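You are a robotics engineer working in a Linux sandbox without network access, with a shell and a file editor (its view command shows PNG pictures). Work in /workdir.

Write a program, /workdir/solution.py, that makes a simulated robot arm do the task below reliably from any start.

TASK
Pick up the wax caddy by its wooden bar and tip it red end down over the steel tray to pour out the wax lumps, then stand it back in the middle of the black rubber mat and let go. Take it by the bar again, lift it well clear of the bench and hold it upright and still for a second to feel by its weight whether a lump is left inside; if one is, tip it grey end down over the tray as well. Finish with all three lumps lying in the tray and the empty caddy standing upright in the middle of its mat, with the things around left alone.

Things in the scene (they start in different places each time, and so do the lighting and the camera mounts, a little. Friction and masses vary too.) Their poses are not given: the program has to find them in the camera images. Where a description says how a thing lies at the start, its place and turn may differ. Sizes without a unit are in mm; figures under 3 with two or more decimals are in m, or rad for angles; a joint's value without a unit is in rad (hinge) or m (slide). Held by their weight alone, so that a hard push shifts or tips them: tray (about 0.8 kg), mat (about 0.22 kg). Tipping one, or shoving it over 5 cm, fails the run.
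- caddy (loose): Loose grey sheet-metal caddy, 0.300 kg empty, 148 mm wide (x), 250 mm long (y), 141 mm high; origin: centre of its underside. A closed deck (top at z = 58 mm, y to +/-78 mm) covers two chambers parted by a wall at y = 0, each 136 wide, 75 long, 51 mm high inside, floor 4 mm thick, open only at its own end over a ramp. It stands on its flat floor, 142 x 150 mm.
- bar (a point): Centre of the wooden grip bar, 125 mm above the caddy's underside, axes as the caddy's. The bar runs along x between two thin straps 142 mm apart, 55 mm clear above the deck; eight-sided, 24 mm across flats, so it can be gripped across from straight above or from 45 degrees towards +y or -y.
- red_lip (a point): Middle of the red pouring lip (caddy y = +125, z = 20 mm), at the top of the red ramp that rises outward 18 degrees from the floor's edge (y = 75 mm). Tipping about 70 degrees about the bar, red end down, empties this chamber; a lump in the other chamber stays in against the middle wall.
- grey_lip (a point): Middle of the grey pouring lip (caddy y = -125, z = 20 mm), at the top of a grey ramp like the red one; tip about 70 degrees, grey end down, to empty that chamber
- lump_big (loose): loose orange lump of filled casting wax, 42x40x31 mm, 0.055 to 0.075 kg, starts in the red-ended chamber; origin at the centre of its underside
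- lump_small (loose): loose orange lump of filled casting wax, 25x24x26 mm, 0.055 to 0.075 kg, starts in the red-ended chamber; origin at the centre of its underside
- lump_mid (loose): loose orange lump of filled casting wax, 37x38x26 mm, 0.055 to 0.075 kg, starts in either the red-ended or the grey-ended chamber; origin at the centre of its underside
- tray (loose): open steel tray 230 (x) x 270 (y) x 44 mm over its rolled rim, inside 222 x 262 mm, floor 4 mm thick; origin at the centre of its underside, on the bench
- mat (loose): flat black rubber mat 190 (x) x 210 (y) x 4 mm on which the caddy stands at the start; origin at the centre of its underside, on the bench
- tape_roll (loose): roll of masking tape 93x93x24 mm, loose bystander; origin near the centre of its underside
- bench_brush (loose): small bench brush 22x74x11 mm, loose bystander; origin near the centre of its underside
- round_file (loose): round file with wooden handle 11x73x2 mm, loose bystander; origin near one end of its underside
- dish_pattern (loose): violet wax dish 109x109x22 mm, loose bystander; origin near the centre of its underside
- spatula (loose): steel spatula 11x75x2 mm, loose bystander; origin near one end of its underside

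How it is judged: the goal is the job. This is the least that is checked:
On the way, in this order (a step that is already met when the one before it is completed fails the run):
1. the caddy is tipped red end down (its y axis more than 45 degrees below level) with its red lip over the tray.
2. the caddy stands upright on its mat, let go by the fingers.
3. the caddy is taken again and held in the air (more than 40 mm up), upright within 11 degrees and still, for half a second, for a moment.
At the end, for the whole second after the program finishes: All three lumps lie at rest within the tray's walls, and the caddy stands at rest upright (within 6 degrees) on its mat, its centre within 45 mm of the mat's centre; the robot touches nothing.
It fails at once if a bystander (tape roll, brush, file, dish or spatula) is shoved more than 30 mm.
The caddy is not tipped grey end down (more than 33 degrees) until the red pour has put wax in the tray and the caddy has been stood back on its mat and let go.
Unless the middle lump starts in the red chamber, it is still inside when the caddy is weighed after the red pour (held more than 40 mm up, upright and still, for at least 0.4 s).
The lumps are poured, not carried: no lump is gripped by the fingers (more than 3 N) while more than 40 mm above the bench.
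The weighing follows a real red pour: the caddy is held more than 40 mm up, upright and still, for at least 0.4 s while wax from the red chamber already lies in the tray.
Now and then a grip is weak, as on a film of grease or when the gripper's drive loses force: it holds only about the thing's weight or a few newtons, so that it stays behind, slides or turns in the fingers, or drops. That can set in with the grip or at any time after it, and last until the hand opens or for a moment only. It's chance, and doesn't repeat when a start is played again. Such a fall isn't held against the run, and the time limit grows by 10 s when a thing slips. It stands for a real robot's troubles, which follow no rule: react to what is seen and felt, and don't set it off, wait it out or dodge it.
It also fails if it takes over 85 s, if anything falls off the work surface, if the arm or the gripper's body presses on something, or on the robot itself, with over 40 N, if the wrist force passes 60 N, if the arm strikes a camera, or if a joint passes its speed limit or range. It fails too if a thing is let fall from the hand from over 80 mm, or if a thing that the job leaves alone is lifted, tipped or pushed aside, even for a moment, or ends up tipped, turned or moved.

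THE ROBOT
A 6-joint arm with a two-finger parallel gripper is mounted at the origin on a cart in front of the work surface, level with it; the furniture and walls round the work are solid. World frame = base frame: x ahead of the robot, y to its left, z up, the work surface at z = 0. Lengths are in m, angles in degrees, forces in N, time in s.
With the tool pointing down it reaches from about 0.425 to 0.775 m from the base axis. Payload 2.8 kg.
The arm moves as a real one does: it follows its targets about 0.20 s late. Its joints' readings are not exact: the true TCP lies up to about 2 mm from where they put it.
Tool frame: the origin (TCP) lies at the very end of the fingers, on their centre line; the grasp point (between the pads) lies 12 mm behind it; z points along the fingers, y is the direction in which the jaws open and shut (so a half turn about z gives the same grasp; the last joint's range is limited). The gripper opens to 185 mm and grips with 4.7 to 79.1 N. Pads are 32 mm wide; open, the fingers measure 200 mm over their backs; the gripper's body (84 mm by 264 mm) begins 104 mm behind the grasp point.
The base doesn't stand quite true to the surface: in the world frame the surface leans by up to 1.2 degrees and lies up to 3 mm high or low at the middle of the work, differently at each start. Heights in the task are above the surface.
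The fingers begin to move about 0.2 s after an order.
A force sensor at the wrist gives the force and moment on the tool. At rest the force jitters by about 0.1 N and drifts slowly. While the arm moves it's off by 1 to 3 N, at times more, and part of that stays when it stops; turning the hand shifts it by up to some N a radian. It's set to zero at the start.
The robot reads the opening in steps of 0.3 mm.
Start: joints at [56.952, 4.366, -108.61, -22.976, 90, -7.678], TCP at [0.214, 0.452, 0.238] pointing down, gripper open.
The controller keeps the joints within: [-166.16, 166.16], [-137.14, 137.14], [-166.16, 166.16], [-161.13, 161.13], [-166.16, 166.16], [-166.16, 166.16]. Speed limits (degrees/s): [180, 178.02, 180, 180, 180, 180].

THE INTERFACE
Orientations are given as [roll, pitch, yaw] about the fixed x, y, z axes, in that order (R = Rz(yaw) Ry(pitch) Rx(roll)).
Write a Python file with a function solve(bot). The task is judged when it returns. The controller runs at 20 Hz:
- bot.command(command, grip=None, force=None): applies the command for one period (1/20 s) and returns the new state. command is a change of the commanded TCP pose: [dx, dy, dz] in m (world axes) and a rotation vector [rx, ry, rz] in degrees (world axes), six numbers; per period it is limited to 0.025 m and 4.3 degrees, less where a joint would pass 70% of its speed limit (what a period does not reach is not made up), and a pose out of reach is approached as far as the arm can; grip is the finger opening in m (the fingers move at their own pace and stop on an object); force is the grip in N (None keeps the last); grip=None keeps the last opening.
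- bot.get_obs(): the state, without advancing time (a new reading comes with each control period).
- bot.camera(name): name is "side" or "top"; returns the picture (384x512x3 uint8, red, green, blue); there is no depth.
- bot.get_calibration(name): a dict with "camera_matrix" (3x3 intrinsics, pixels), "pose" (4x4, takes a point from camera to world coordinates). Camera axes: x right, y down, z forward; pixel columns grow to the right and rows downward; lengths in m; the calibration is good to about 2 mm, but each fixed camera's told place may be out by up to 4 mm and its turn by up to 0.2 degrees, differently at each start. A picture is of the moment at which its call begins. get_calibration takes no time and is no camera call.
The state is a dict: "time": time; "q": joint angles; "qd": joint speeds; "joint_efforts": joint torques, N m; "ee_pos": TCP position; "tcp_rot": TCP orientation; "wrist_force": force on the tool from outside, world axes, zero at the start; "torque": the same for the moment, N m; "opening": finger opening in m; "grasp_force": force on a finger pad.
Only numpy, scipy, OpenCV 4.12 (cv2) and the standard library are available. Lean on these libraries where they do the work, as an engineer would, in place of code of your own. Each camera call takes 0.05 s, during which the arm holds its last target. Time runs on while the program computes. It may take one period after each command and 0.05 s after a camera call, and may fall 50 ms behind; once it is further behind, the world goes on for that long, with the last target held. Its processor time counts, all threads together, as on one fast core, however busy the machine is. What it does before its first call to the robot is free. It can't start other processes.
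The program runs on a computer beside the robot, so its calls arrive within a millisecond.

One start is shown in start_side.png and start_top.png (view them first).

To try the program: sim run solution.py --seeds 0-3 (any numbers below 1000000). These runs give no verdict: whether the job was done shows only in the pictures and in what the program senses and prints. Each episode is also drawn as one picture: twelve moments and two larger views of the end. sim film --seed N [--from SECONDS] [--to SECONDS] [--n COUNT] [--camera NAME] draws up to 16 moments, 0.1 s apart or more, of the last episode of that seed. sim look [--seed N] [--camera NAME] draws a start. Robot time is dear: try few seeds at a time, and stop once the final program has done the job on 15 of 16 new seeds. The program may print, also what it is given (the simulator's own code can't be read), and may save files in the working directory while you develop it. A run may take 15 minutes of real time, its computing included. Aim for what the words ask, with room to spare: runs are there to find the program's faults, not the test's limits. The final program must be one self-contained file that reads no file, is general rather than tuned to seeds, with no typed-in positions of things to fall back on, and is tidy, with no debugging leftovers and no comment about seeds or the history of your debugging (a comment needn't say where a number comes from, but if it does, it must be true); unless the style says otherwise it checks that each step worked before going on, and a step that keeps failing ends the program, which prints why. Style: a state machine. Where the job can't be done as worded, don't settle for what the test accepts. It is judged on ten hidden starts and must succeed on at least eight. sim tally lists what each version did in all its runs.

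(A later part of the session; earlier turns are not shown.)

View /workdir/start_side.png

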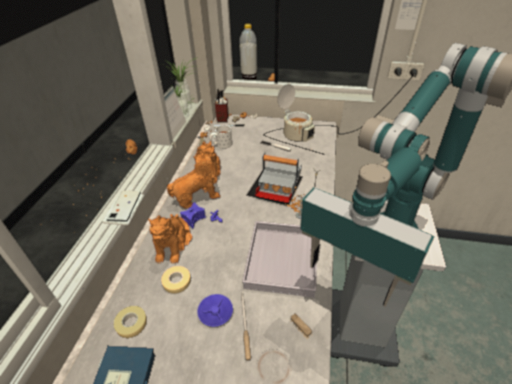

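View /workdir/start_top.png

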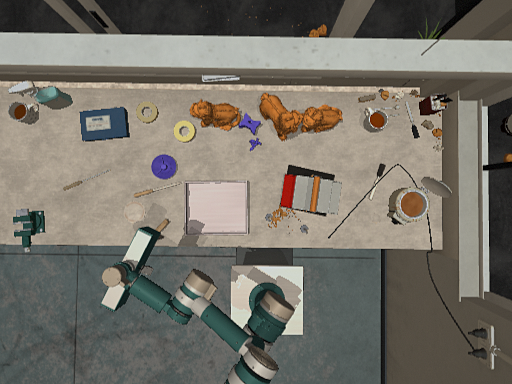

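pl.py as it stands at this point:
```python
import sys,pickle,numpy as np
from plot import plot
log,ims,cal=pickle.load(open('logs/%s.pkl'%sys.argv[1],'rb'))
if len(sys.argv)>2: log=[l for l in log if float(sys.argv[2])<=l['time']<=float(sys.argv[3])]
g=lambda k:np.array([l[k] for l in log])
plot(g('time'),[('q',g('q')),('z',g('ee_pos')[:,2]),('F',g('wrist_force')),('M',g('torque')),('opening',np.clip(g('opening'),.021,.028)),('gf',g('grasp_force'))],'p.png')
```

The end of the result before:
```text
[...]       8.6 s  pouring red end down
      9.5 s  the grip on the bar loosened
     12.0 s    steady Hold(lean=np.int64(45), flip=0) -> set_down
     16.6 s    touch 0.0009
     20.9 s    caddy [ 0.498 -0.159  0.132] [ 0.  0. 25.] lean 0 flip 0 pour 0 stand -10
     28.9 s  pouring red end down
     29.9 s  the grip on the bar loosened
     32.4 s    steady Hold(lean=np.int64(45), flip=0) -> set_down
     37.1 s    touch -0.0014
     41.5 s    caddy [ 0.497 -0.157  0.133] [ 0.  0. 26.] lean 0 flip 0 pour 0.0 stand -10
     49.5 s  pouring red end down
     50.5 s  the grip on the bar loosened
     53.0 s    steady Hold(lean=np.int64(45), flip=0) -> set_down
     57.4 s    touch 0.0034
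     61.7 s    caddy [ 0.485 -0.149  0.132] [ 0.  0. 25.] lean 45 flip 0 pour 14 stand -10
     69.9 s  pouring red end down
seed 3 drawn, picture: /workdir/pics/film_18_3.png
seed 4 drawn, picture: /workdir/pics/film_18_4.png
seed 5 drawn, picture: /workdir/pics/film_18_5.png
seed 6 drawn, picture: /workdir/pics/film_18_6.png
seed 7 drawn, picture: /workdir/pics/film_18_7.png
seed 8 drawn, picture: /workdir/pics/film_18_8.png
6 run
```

```bash
cd /workdir; sim film --seed 8 --from 8.4 --to 12 --n 12; ls -t logs | head -8; ls -t pics | head -1;  python3 pl.py 12418 4 14; cp p.png p2.png
```

View /workdir/pics/film_18_8.png

View /workdir/p2.png

```text
picture: /workdir/pics/part_0_8.png
732.pkl
12418.pkl
7856.pkl
42993.pkl
96314.pkl
17597.pkl
3611.pkl
21517.pkl
part_0_8.png
```

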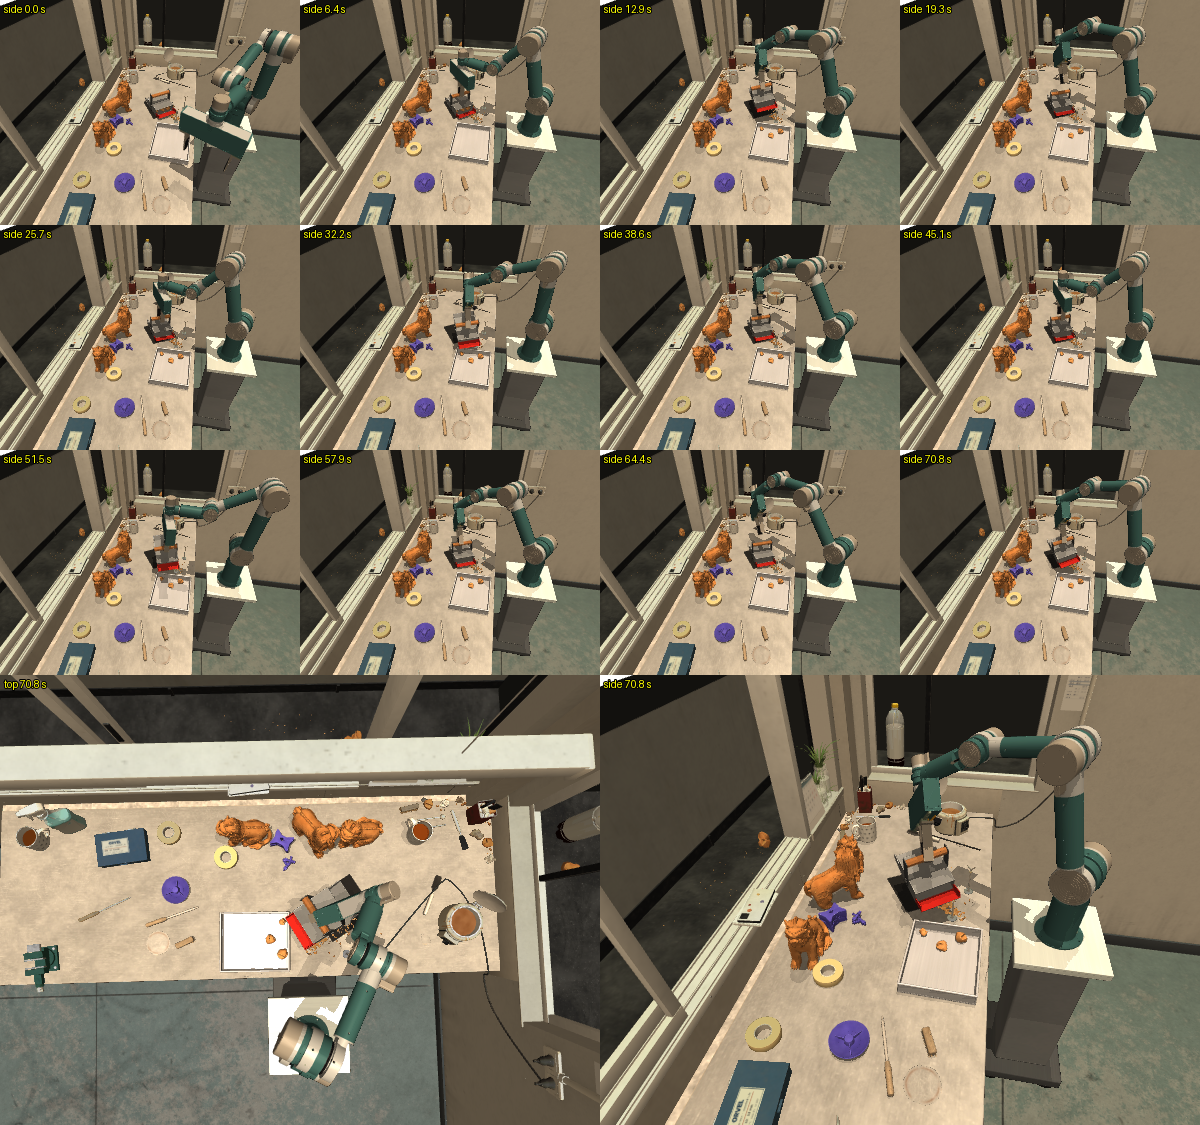

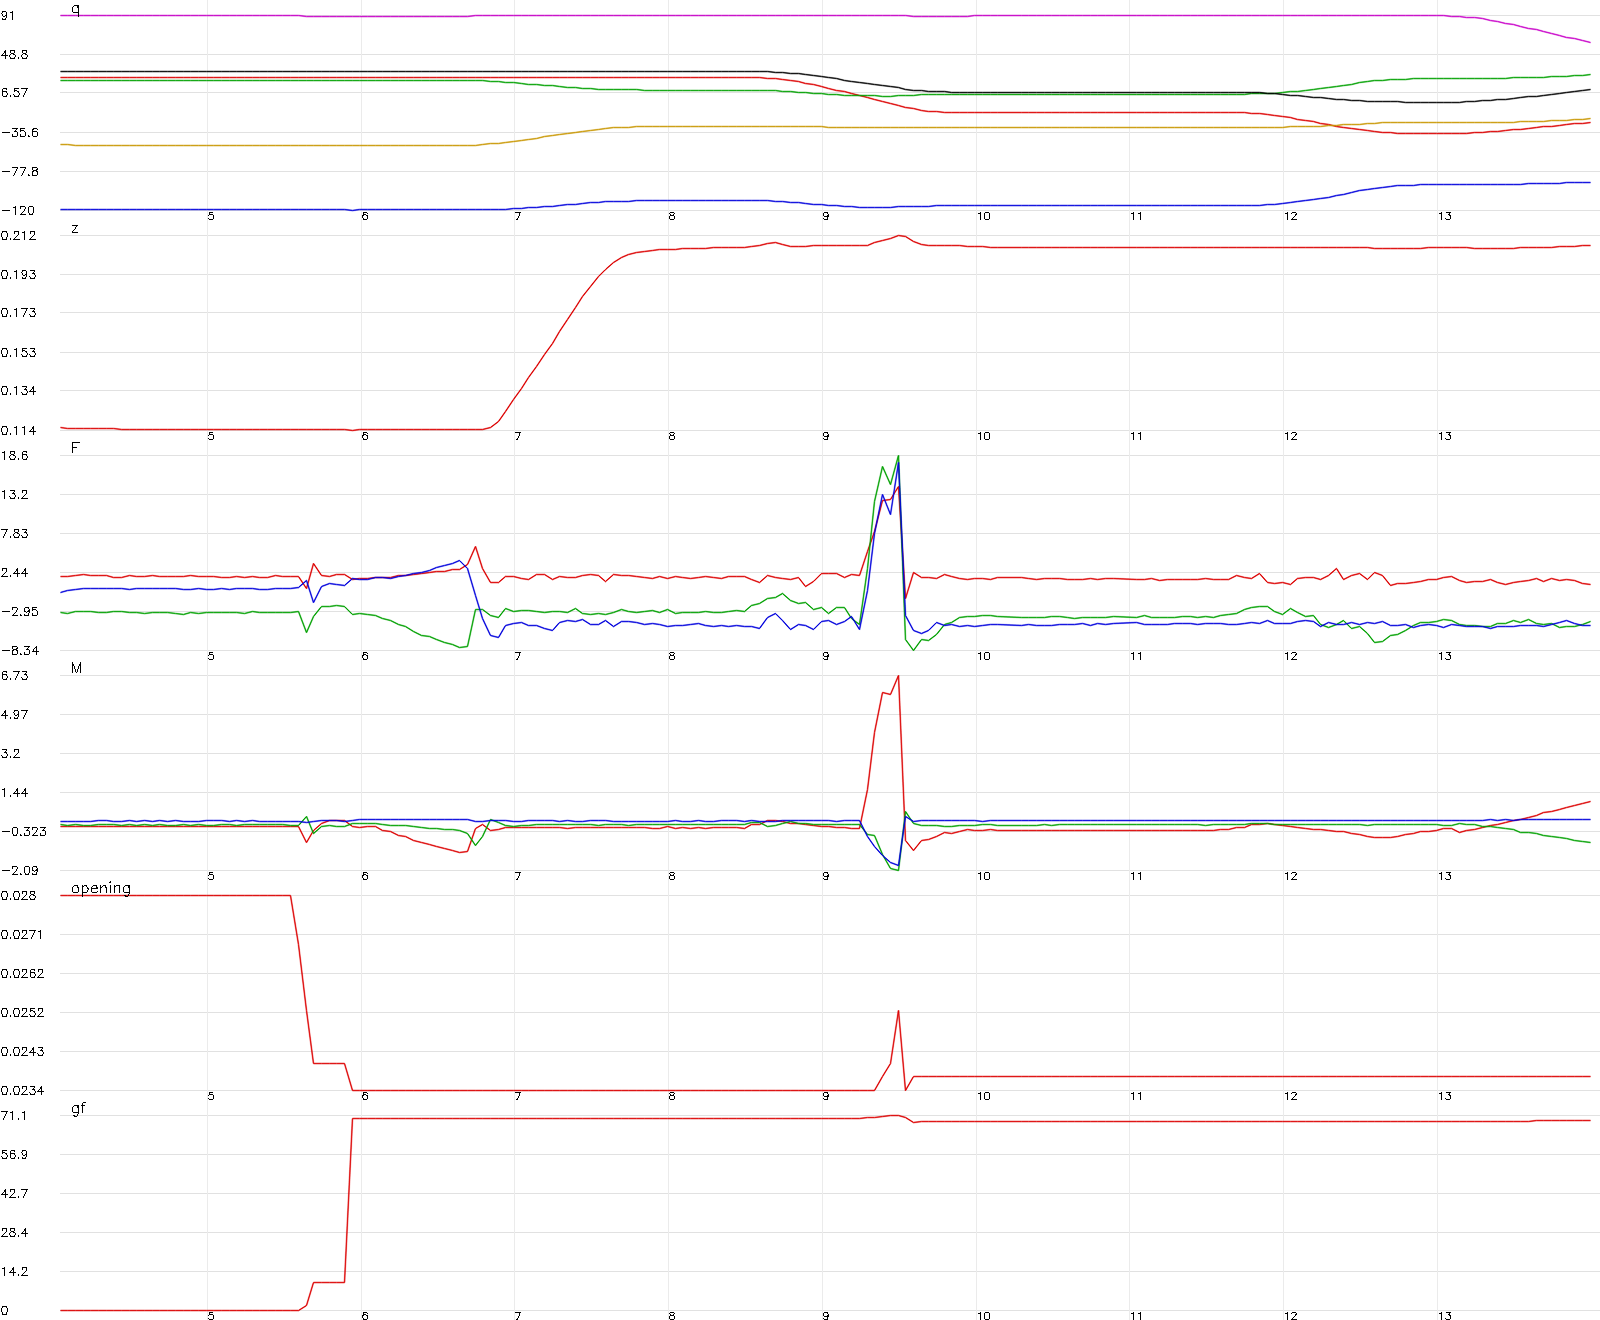

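```bash
cd /workdir; python3 - <<'E'
import pickle,numpy as np,cv2
from lib import *
log=pickle.load(open('logs/12418.pkl','rb'))[0]
for l in log:
    if 9.15<l['time']<9.6: print(l['ee_pos'].round(3),l['tcp_rot'].round(),l['wrist_force'].round(1),l['torque'].round(2))
P=pickle.load(open('probe.pkl','rb'))
src=[(P[1][i][1],P[1][i][2],P[2],P[3]) for i in (3,2)]
for n in (12418,):
    _,ims,cal=pickle.load(open(f'logs/{n}.pkl','rb'));src.append((ims[2][2],ims[3][2],cal['top'],cal['side']))
rows=[]
for k in (0,1):
    r=[]
    for s in src:
        v=View(s[k],s[2+k]);u=v.project(np.array([.37,-.08,.04]))
        r.append(cv2.resize(cv2.getRectSubPix(s[k],(90,90),tuple(map(float,u))),None,fx=7,fy=7,interpolation=cv2.INTER_CUBIC))
    rows.append(np.hstack(r))
cv2.imwrite('p2.png',np.vstack(rows)[...,::-1])
E
```

View /workdir/p2.png

View /workdir/pics/part_0_8.png

```text
[0.468 0.113 0.207] [180.  -0. -14.] [ 2.1 -4.  -3.7] [-0.19 -0.03  0.14]
[0.47  0.096 0.207] [180.  -0. -15.] [ 1.9 -4.9 -5.5] [-0.19 -0.03  0.14]
[0.472 0.079 0.207] [-180.   -0.  -15.] [ 5.2  3.  -0.2] [ 1.53 -0.5  -0.55]
[0.475 0.064 0.208] [-180.   -0.  -16.] [ 8.  12.2  7.8] [ 4.13 -0.54 -1.01]
[0.478 0.049 0.209] [-179.   -0.  -17.] [12.3 17.1 13.1] [ 5.96 -1.39 -1.44]
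[0.481 0.033 0.21 ] [-179.   -0.  -18.] [12.5 14.6 10.4] [ 5.85 -2.03 -1.73]
[0.484 0.016 0.212] [-179.   -1.  -19.] [14.3 18.6 17.5] [ 6.73 -2.09 -1.88]
[ 0.484 -0.005  0.211] [-180.   -1.  -19.] [-1.3 -6.8 -3.6] [-0.74  0.54  0.34]
[ 0.484 -0.024  0.209] [180.  -1. -20.] [ 2.3 -8.3 -5.7] [-1.19  0.01  0.11]
```

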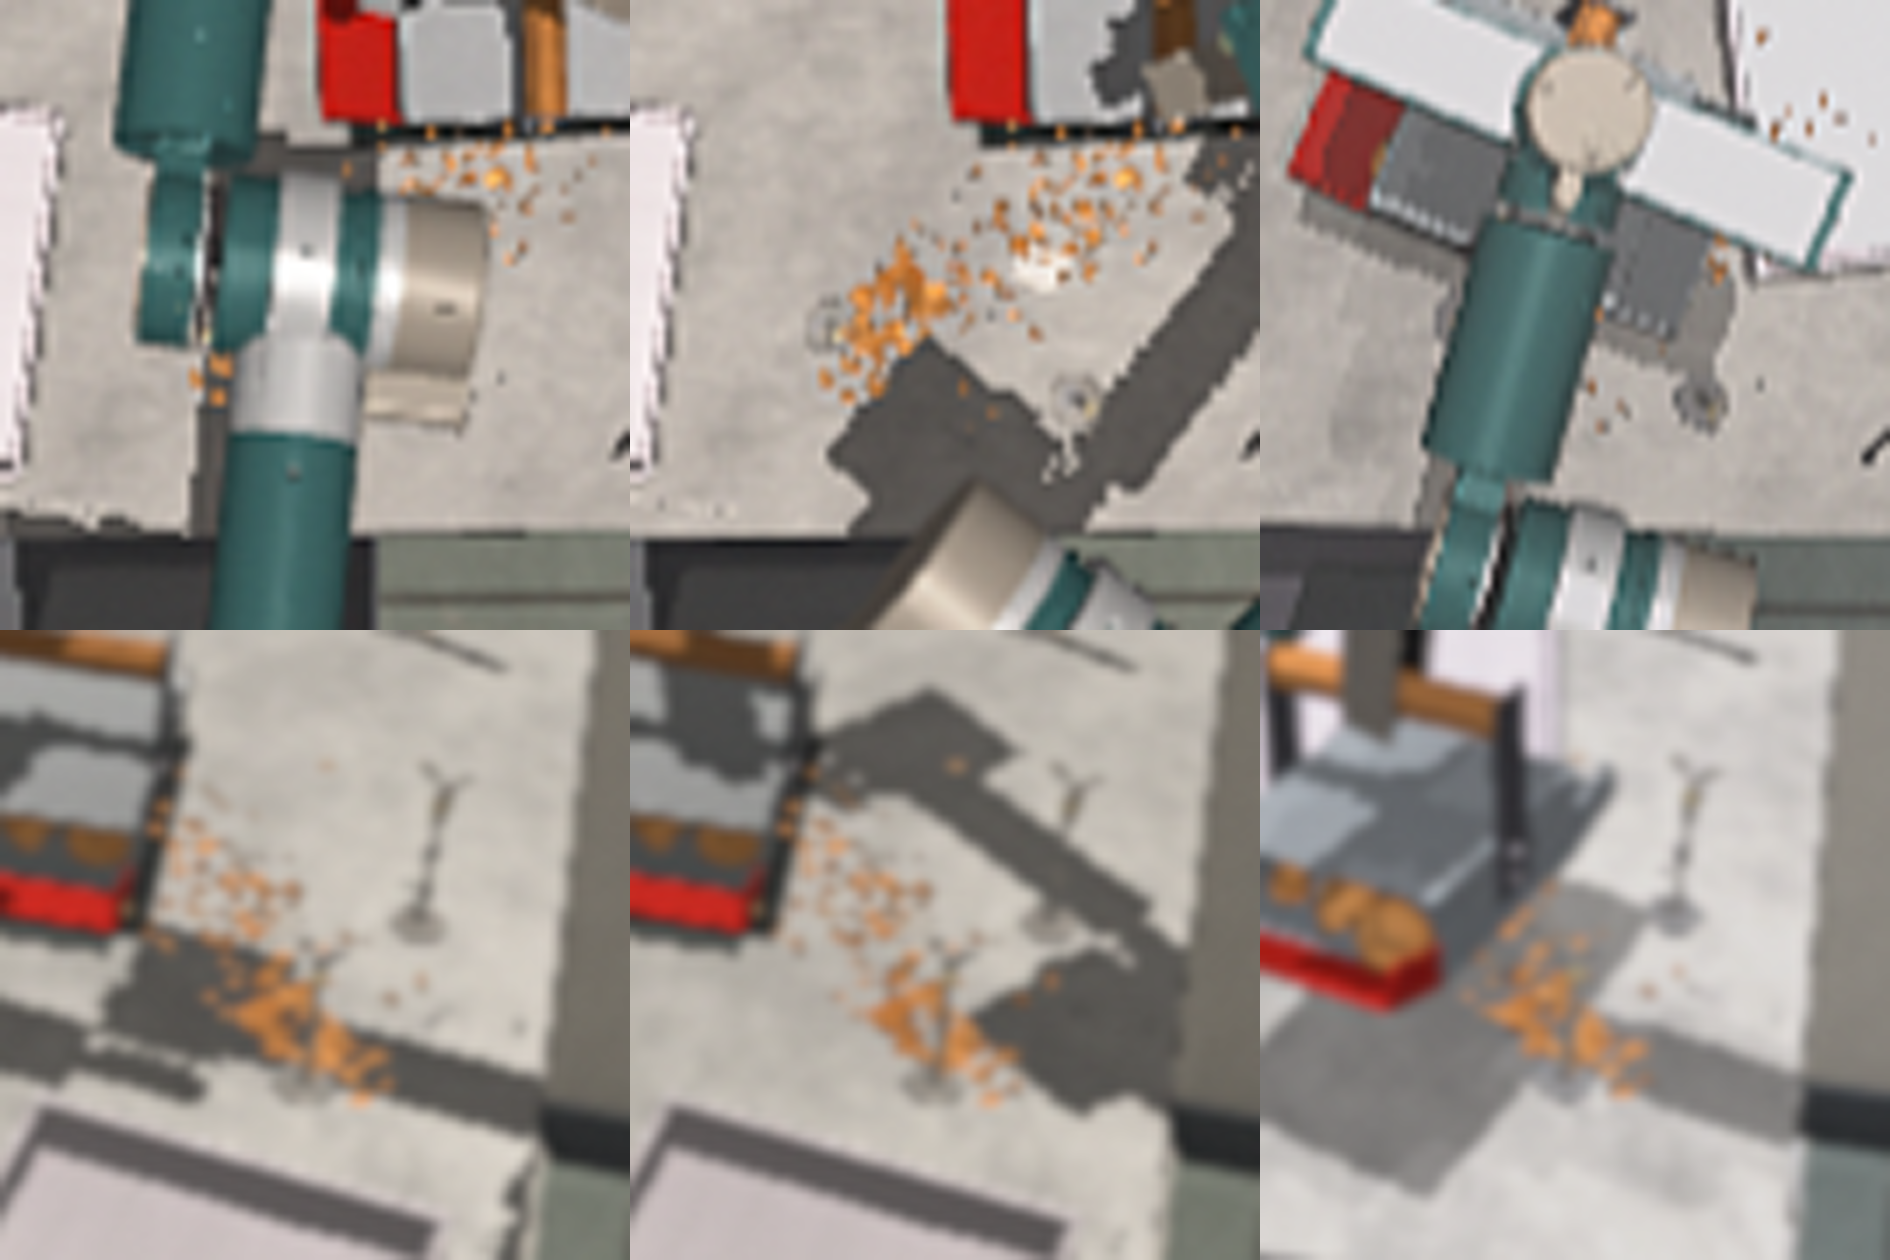

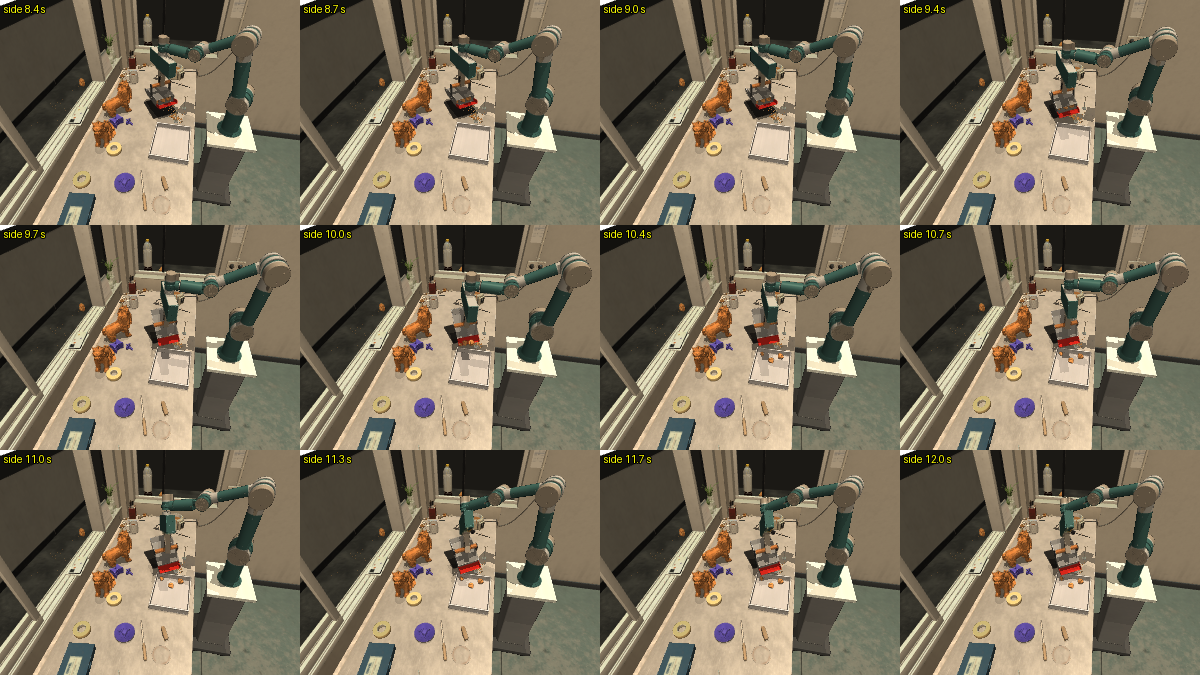

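```bash
cd /workdir; python3 - <<'E'
import pickle,numpy as np,cv2
from lib import *
P=pickle.load(open('probe.pkl','rb'))
v=View(P[1][3][2],P[3]);u=v.project(np.array([.37,-.08,.04]))
def ray(px,py):
    p=u+(np.array([px,py-630])/7-45);return v.axes@np.linalg.inv(v.intrinsics)@np.r_[p,1]
for b,ts in(((415,925),[(422,765),(470,778)]),((300,1080),[(300,940),(358,937)])):
    d=ray(*b);B=v.eye-d*v.eye[2]/d[2]
    print(B.round(3),[(v.eye+ray(*t)*(B[1]-v.eye[1])/ray(*t)[1]).round(3) for t in ts])
im=cv2.imread('start_side.png');cv2.imwrite('p2.png',cv2.resize(im[90:290,130:350],None,fx=6,fy=6,interpolation=cv2.INTER_CUBIC))
E
python3 pl.py 7856 3 14
```

View /workdir/p2.png

View /workdir/p.png

```text
[ 0.317 -0.158  0.   ] [array([ 0.326, -0.158,  0.121]), array([ 0.298, -0.158,  0.117])]
[ 0.365 -0.009  0.   ] [array([ 0.373, -0.009,  0.105]), array([ 0.343, -0.009,  0.114])]
```

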